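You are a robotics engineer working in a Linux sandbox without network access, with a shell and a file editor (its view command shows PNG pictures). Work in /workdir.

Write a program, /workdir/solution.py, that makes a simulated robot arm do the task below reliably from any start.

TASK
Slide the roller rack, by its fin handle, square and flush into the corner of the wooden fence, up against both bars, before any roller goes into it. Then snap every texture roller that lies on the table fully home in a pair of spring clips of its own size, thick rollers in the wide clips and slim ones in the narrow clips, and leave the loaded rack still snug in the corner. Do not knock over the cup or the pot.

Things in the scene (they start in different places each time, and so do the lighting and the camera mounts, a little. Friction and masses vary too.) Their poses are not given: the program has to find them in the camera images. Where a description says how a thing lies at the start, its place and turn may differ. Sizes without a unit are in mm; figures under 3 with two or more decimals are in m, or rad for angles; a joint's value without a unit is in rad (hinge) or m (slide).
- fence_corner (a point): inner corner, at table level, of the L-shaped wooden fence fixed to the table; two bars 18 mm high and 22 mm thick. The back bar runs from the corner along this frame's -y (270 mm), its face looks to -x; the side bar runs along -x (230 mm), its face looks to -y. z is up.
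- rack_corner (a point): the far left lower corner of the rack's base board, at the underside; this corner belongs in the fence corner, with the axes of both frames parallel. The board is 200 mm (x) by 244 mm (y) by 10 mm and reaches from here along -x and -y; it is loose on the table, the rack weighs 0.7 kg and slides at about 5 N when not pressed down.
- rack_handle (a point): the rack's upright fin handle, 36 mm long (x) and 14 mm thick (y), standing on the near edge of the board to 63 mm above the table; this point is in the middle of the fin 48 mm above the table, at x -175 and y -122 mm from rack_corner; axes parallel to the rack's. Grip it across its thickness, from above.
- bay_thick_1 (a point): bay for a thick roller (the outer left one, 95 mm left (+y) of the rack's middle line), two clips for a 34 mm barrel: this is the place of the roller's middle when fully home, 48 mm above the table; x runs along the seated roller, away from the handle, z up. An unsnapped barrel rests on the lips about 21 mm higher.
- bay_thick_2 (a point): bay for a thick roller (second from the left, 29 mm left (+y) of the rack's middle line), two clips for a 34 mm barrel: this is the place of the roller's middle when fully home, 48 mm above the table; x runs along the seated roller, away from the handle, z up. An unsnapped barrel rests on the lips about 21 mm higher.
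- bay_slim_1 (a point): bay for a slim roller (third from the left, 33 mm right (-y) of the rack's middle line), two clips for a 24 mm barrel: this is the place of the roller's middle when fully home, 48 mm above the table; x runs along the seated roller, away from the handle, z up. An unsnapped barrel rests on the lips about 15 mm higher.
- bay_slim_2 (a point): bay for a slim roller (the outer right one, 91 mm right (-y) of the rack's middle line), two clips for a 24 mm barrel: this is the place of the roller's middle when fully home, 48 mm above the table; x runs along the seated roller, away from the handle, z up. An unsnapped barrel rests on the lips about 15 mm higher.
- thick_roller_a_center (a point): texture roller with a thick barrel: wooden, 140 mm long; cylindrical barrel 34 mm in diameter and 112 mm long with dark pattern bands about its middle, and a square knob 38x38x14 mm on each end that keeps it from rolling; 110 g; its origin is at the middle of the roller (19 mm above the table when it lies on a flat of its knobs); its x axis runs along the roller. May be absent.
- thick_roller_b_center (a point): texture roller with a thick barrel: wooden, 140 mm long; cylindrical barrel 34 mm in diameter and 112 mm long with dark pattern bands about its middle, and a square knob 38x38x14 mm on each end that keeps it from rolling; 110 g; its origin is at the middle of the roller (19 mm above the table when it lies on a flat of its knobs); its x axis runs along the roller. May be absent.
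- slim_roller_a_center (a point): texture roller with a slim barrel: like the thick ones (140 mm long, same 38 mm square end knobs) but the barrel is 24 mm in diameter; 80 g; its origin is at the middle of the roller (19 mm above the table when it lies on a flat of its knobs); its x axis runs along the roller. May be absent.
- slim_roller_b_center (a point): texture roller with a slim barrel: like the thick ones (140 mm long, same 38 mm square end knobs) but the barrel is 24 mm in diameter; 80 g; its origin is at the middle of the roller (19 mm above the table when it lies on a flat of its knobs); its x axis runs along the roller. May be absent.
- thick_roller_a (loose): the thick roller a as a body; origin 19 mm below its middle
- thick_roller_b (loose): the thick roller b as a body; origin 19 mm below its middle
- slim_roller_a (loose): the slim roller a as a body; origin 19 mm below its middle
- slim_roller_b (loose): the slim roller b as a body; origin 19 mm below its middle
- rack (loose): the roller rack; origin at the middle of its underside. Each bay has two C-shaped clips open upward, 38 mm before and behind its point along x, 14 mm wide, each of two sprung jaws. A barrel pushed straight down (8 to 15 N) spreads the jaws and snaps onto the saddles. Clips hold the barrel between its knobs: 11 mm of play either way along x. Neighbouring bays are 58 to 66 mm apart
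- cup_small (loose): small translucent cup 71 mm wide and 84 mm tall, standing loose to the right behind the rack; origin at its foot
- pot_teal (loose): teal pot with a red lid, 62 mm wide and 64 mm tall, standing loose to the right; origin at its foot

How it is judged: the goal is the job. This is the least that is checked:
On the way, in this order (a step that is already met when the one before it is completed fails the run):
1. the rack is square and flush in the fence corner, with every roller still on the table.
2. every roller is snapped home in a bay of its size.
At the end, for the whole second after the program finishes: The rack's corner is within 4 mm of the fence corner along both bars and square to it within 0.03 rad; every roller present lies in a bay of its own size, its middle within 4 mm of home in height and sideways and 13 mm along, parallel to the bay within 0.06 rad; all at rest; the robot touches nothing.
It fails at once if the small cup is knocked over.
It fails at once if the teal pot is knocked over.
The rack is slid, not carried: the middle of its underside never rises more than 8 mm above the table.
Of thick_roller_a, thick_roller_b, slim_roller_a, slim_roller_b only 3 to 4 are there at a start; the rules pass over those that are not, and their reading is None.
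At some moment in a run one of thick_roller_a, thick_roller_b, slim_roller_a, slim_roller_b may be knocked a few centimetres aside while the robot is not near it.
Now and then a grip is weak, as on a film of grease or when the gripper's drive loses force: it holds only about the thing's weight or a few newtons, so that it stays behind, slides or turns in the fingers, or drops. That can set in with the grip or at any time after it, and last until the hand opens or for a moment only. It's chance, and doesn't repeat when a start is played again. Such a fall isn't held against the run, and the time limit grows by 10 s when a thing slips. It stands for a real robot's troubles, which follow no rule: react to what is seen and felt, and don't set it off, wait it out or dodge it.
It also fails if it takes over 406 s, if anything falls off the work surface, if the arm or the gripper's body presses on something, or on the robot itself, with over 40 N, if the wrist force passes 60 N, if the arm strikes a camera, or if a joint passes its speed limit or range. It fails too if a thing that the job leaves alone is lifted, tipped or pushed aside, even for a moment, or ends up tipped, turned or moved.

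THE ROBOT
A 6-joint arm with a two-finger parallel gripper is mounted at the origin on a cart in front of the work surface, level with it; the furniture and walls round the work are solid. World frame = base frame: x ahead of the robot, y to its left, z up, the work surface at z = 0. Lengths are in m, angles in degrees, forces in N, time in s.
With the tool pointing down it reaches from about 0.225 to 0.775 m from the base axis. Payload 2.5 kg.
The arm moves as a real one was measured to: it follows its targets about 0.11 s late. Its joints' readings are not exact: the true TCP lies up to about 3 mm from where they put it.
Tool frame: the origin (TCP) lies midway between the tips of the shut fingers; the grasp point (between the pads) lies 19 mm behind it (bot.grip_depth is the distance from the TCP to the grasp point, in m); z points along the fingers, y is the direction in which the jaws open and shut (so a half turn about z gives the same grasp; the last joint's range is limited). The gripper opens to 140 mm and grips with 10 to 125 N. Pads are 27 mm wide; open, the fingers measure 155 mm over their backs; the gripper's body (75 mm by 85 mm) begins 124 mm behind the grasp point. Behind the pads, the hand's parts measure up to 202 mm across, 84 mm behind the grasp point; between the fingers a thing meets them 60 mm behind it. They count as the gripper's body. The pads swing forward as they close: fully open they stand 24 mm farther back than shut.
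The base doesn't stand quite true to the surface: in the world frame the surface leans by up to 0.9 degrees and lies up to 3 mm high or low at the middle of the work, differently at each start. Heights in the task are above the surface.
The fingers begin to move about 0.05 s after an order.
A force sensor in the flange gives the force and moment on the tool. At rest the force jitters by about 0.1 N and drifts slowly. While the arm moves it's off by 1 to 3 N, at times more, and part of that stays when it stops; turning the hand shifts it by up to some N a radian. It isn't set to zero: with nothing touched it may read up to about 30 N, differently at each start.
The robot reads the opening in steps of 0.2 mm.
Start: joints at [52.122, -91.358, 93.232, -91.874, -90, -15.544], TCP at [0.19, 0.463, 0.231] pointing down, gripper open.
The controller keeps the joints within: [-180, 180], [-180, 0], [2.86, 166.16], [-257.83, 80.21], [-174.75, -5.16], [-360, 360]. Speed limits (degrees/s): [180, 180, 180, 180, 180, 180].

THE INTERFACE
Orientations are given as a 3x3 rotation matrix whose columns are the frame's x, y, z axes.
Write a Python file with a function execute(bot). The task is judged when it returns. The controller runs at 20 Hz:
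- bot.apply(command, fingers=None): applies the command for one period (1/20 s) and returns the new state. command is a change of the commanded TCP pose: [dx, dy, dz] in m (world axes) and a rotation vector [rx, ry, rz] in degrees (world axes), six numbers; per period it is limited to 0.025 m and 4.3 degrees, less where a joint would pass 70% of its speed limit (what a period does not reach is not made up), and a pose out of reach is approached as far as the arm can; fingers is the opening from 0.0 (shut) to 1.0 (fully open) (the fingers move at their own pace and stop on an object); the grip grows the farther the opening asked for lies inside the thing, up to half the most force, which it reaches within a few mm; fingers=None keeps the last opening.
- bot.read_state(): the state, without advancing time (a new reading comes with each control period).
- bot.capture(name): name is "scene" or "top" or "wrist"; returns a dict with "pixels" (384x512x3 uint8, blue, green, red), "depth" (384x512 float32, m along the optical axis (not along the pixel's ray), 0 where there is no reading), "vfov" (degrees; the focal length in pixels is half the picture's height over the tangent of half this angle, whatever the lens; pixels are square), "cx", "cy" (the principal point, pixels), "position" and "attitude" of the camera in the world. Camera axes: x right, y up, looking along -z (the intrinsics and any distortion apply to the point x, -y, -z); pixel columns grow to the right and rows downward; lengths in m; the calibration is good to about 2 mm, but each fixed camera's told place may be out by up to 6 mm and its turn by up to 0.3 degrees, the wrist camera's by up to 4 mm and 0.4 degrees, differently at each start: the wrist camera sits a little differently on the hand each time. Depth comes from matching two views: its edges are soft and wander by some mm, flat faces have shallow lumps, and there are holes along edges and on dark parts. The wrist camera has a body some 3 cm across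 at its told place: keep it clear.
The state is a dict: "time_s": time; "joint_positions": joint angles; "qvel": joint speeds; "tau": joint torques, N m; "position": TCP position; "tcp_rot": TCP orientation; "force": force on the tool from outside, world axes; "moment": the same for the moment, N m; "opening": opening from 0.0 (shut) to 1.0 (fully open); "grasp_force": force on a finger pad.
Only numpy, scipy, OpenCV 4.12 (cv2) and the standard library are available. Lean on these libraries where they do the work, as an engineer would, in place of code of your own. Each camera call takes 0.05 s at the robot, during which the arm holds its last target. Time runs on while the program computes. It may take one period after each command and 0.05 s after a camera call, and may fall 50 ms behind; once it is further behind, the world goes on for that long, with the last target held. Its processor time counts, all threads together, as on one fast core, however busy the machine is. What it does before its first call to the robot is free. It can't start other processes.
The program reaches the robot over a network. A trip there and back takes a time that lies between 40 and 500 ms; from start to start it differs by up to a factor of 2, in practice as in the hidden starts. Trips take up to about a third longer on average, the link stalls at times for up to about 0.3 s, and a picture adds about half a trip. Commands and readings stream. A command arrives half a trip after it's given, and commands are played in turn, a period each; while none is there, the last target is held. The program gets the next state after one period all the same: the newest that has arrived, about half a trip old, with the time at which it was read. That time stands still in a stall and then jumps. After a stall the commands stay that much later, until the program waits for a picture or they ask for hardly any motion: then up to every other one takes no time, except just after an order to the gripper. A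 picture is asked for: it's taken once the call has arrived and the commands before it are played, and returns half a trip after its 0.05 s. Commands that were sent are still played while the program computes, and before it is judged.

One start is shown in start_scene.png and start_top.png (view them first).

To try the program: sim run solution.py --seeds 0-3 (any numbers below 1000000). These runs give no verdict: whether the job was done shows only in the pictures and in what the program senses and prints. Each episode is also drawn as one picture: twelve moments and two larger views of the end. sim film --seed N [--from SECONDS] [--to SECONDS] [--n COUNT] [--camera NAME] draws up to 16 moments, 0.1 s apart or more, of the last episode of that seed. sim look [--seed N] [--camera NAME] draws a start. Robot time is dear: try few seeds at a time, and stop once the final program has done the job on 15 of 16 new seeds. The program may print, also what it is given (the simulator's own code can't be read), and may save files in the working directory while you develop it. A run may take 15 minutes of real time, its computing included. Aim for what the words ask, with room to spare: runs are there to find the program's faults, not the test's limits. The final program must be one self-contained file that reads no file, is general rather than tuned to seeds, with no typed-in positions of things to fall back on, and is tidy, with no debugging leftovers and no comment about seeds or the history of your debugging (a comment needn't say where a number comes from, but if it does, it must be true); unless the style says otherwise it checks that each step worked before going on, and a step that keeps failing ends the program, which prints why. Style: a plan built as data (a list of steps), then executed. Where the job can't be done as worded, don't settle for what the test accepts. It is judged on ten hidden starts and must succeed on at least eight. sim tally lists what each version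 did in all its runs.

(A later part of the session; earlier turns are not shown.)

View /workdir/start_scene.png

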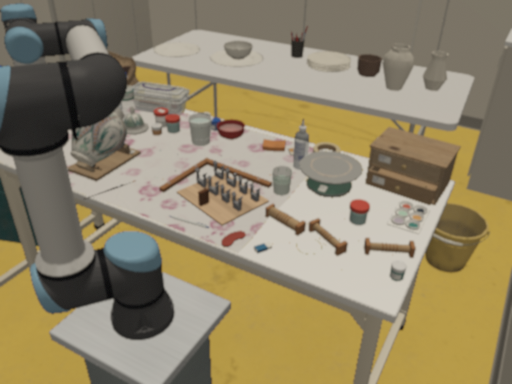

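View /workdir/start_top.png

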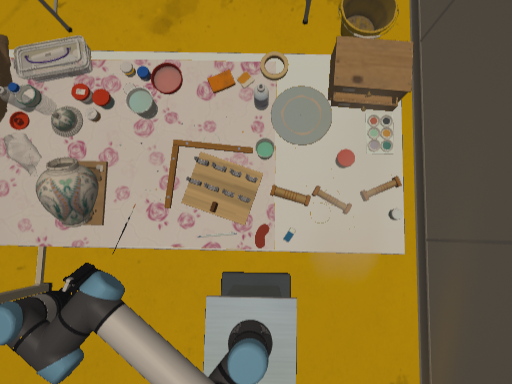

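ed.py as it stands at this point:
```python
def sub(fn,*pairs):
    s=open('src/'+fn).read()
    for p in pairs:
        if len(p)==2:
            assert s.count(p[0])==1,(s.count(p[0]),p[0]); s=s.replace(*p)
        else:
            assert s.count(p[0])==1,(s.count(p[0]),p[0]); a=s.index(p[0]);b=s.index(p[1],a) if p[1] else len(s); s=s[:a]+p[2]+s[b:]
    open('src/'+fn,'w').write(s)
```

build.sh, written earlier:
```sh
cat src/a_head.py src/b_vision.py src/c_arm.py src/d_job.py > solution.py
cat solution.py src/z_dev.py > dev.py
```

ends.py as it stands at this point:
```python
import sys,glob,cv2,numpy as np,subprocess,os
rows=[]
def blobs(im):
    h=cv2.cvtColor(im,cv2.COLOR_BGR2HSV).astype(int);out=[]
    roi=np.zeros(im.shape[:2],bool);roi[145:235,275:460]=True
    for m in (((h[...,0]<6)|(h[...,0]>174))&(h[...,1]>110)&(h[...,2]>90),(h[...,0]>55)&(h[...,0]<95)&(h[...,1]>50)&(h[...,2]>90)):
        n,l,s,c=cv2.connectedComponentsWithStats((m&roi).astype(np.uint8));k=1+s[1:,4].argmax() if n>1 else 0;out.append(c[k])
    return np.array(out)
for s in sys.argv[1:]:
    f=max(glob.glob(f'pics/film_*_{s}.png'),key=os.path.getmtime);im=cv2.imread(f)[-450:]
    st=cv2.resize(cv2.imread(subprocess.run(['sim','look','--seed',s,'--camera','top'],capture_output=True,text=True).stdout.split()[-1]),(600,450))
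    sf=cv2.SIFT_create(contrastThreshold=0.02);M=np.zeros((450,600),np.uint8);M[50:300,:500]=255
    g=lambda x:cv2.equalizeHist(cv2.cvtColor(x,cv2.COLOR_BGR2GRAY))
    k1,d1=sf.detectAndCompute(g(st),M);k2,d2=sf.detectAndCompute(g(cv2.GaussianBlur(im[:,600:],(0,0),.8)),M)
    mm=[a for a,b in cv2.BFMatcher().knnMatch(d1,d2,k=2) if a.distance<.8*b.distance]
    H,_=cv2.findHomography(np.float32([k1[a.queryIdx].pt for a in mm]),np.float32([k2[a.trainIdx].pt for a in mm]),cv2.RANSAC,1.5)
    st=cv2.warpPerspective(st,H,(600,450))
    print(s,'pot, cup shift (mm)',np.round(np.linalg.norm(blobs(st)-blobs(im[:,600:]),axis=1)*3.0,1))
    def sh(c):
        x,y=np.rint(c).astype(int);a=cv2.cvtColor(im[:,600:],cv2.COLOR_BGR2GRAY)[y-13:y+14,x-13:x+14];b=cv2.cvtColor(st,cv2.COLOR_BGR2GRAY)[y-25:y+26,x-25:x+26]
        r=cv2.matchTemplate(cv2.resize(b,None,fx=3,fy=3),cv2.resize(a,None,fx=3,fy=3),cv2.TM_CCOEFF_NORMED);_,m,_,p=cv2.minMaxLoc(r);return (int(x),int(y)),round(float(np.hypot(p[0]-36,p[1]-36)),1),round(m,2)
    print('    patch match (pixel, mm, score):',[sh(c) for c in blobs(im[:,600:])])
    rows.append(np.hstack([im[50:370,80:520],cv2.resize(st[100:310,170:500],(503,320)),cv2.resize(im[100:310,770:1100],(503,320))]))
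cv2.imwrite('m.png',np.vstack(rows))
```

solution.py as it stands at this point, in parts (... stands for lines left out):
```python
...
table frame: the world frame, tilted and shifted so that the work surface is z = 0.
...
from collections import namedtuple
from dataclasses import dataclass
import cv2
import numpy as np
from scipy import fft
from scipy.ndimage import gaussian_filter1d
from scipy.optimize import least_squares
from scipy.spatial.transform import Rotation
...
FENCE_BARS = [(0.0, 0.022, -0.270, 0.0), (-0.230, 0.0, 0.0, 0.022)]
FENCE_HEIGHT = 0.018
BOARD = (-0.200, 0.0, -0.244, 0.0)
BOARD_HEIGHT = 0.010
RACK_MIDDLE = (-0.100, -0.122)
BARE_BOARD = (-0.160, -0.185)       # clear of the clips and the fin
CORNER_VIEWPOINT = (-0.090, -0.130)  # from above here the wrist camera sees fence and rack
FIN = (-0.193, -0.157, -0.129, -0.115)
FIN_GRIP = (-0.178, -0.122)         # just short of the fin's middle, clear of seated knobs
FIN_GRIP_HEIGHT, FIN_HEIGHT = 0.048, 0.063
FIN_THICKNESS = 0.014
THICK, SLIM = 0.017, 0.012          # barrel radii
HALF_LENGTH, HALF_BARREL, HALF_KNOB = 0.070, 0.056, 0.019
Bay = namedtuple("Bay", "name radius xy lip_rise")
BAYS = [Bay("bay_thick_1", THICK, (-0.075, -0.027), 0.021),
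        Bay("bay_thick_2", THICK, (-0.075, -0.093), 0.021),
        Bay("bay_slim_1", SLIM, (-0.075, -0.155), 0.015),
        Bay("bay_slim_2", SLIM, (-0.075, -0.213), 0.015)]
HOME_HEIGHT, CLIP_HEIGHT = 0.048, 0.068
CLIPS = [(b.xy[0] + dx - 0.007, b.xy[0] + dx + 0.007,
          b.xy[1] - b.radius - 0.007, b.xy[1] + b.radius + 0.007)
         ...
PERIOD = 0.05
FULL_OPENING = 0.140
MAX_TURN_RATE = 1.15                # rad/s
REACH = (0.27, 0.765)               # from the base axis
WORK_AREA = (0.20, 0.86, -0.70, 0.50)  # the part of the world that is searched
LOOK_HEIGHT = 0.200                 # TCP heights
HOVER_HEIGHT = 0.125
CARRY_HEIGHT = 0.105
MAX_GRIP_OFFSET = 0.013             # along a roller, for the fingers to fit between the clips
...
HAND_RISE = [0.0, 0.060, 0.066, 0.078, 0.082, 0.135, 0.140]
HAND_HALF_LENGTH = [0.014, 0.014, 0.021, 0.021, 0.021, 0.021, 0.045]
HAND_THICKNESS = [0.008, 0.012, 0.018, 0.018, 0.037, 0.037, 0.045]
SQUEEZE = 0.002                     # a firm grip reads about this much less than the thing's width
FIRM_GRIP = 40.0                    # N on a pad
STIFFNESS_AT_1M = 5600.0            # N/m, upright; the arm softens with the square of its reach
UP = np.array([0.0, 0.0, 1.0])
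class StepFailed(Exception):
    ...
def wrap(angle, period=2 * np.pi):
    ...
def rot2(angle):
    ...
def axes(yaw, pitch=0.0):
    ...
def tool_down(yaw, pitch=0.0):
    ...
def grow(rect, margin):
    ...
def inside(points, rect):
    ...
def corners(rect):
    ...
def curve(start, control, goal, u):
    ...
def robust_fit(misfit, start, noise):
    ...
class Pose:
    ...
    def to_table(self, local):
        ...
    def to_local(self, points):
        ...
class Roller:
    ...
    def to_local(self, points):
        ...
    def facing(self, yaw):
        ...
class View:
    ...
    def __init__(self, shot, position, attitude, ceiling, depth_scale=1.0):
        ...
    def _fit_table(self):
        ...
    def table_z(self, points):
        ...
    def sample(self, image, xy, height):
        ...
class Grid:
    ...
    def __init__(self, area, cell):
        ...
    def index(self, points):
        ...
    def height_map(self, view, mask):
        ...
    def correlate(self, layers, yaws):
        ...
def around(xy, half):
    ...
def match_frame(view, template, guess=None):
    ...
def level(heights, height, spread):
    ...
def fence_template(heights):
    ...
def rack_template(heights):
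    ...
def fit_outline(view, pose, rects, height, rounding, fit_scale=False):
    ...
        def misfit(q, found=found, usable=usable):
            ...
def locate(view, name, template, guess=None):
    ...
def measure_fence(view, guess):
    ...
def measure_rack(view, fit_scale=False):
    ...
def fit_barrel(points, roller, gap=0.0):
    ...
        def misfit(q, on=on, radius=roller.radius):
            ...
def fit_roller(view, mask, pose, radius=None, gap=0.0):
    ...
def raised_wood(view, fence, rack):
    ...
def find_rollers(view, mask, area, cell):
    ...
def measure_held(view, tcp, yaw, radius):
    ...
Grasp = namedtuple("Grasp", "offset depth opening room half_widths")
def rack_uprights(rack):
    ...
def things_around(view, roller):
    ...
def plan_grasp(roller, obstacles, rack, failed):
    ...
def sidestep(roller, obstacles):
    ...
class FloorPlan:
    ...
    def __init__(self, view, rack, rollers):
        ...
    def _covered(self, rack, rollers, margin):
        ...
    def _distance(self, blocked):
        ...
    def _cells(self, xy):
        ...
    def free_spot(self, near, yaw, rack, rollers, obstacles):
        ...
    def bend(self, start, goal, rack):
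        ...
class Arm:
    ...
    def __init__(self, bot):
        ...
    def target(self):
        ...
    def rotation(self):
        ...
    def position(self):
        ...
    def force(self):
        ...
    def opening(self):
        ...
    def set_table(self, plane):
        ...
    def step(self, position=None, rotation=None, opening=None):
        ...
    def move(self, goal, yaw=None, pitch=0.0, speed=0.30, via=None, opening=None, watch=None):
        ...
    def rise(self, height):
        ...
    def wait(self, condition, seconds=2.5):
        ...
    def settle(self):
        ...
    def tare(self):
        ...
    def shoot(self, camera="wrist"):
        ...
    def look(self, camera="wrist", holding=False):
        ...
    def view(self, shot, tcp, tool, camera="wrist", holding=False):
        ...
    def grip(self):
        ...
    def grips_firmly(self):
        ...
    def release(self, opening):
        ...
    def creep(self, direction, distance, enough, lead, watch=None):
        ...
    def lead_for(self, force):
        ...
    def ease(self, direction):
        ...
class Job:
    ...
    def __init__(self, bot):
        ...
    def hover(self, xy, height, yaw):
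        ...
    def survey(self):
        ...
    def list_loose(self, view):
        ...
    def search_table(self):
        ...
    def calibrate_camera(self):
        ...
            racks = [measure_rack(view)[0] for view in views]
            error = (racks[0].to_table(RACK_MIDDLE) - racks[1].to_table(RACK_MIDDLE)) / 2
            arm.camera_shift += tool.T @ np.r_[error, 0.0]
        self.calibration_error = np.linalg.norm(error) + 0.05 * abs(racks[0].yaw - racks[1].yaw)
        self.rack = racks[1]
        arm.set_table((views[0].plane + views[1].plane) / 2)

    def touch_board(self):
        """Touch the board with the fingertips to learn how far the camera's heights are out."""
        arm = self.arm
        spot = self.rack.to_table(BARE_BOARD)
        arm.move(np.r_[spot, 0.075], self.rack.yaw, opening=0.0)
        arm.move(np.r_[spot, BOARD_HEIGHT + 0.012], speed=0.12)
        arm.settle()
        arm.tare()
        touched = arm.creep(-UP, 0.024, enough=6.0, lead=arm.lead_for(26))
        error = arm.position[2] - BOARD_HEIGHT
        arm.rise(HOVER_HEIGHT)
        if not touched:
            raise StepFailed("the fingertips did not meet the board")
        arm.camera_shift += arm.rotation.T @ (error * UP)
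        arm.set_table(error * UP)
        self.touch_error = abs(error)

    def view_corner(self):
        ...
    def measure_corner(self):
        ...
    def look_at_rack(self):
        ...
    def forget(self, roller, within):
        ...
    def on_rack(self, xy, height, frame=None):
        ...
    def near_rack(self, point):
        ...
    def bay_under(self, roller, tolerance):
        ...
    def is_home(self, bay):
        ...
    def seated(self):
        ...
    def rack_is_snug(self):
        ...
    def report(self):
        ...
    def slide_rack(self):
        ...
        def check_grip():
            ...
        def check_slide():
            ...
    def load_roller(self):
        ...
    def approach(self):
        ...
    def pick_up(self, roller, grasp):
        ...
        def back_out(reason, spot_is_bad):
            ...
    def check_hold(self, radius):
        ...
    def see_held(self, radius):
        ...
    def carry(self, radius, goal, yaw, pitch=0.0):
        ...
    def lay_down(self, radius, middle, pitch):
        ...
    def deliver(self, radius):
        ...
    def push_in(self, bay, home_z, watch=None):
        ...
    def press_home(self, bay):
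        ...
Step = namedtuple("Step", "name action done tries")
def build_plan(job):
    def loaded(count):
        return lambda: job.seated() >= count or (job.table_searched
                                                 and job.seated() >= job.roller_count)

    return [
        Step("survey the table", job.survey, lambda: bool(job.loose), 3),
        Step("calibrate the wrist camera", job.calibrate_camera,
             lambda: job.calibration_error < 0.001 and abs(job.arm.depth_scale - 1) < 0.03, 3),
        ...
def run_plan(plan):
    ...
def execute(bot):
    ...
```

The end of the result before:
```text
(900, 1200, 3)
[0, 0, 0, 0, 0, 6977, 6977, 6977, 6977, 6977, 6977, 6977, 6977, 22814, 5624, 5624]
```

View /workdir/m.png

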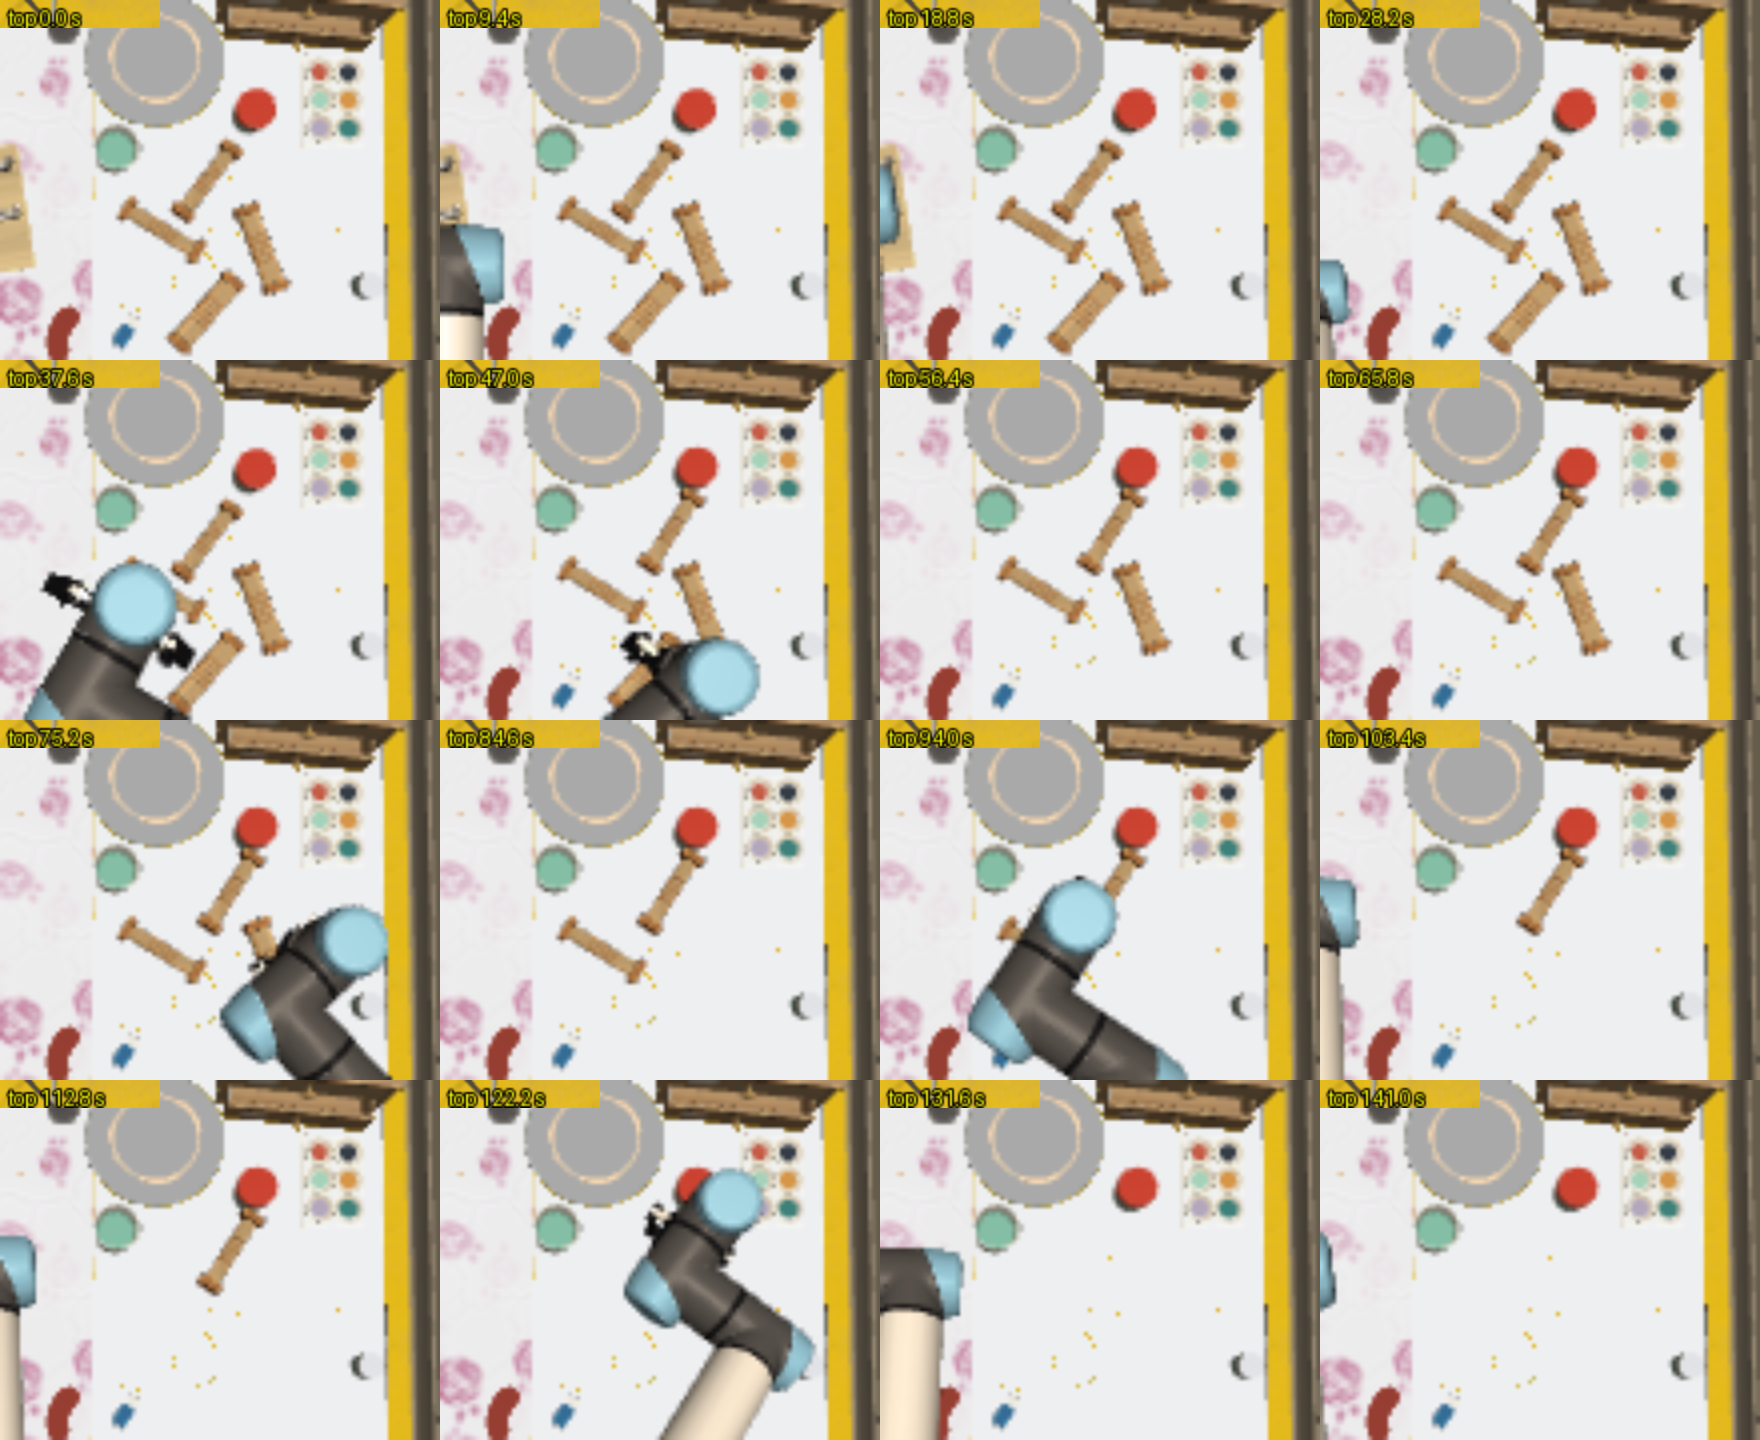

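```bash
cd /workdir; python3 - <<'E'
from ed import sub
sub('d_job.py',("job.calibrate_camera,\n             lambda: job.calibration_error < 0.001 and abs(job.arm.depth_scale - 1) < 0.03, 3)","job.calibrate_camera, job.camera_is_calibrated, 3)"),
("    def touch_board(self):","    def camera_is_calibrated(self):\n        return self.calibration_error < 0.001 and abs(self.arm.depth_scale - 1) < 0.03\n\n    def touch_board(self):"))
E
sh build.sh; awk 'length>100{print FILENAME": "FNR}' solution.py; md5sum solution.py
cat > ends.py <<'E'
import sys,glob,cv2,numpy as np,subprocess,os
rows=[]
for s in sys.argv[1:]:
    f=max(glob.glob(f'pics/film_*_{s}.png'),key=os.path.getmtime);im=cv2.imread(f)[-450:]
    p=cv2.imread(subprocess.run(f'sim film --seed {s} --from 0 --to 400 --n 2 --camera top'.split(),capture_output=True,text=True).stdout.split()[-1])
    a,b=p[100:310,170:500],p[100:310,770:1100]
    rows.append(np.hstack([im[50:370,80:520]]+[cv2.resize(x,(503,320)) for x in (a,b,cv2.convertScaleAbs(cv2.absdiff(a,b),alpha=3))]))
cv2.imwrite('m.png',np.vstack(rows))
E
sim run solution.py --seeds 117,200-202 | grep -v drawn;  python3 ends.py 117 200 201 202
```

View /workdir/m.png

```text
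2eb7854356799119db4a47508a82e644  solution.py
seed 117: ran (144.56 s, 3.09 s of it while the program computed)
  peaks (forces smoothed over 0.04 s; joint_speed as a share of its limit): {'wrist_N': 30.97, 'joint_speed': 0.54}
  printed:
    Done, with 4 rollers home: rack corner at (-0.7, -0.4) mm and +0.001 rad from the fence's; rollers above home, in mm: bay_thick_1 -0.5, bay_thick_2 -0.5, bay_slim_1 -0.4, bay_slim_2 -0.4.
seed 200: ran (133.93 s, 2.68 s of it while the program computed)
  peaks (forces smoothed over 0.04 s; joint_speed as a share of its limit): {'wrist_N': 33.04, 'joint_speed': 0.54}
  printed:
    Done, with 4 rollers home: rack corner at (-0.5, +0.0) mm and +0.004 rad from the fence's; rollers above home, in mm: bay_thick_1 -0.3, bay_thick_2 -0.4, bay_slim_1 -0.6, bay_slim_2 -0.7.
seed 201: ran (139.12 s, 2.94 s of it while the program computed)
  peaks (forces smoothed over 0.04 s; joint_speed as a share of its limit): {'wrist_N': 27.62, 'joint_speed': 0.54}
  printed:
    Done, with 3 rollers home: rack corner at (-0.3, -0.9) mm and -0.001 rad from the fence's; rollers above home, in mm: bay_thick_1 -0.5, bay_thick_2 -0.7, bay_slim_1 -0.5.
seed 202: ran (113.46 s, 2.94 s of it while the program computed)
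  peaks (forces smoothed over 0.04 s; joint_speed as a share of its limit): {'wrist_N': 30.83, 'joint_speed': 0.57}
  printed:
    Done, with 3 rollers home: rack corner at (-0.5, -0.7) mm and +0.000 rad from the fence's; rollers above home, in mm: bay_thick_1 -0.5, bay_thick_2 -0.5, bay_slim_1 -0.6.
4 run
```

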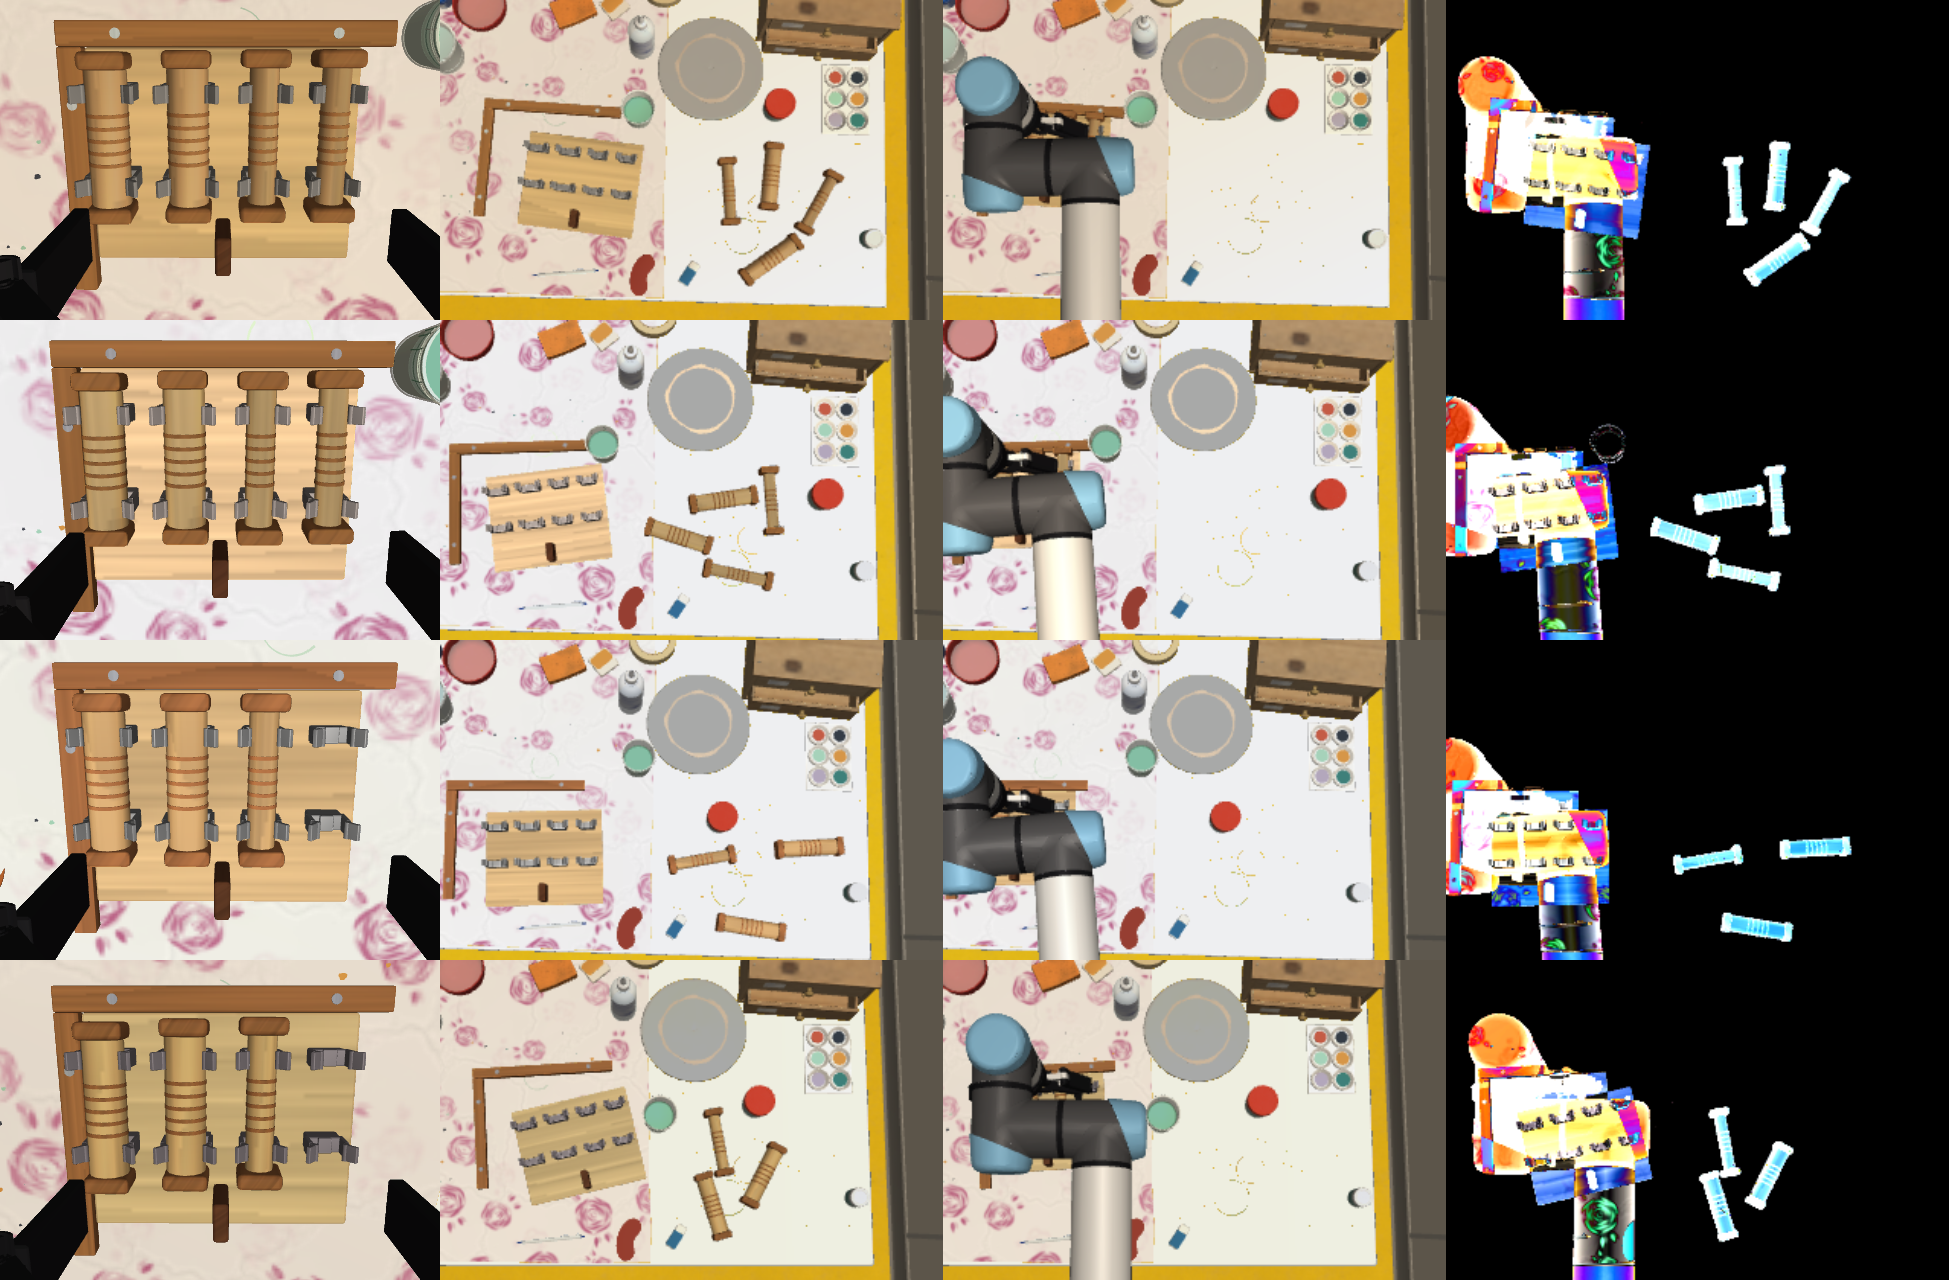

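```bash
cd /workdir; cat > when.py <<'E'
import cv2,sys,subprocess,numpy as np
s,t0,t1,x,y=sys.argv[1:6];x=int(x);y=int(y)
f=subprocess.run(f'sim film --seed {s} --from {t0} --to {t1} --n 16 --camera top'.split(),capture_output=True,text=True).stdout.split()[-1]
im=cv2.imread(f);h,w=im.shape[0]//4,im.shape[1]//4
T=[im[i*h:(i+1)*h,j*w:(j+1)*w] for i in range(4) for j in range(4)]
C=[cv2.resize(t[y-30:y+50,x-60:x+40],None,fx=4,fy=4) for t in T]
for c,t in zip(C,T): c[:28,:160]=cv2.resize(t[:14,:80],None,fx=2,fy=2)
cv2.imwrite('m.png',np.vstack([np.hstack(C[i:i+4]) for i in range(0,16,4)]))
print([int(cv2.absdiff(t[y-7:y+4,x-4:x+7],T[0][y-7:y+4,x-4:x+7]).sum()) for t in T])
E
python3 when.py 200 0 37.5 138 90
```

View /workdir/m.png

```text
[0, 0, 0, 0, 0, 0, 0, 0, 0, 0, 1422, 1422, 1422, 1422, 1422, 1422]
```

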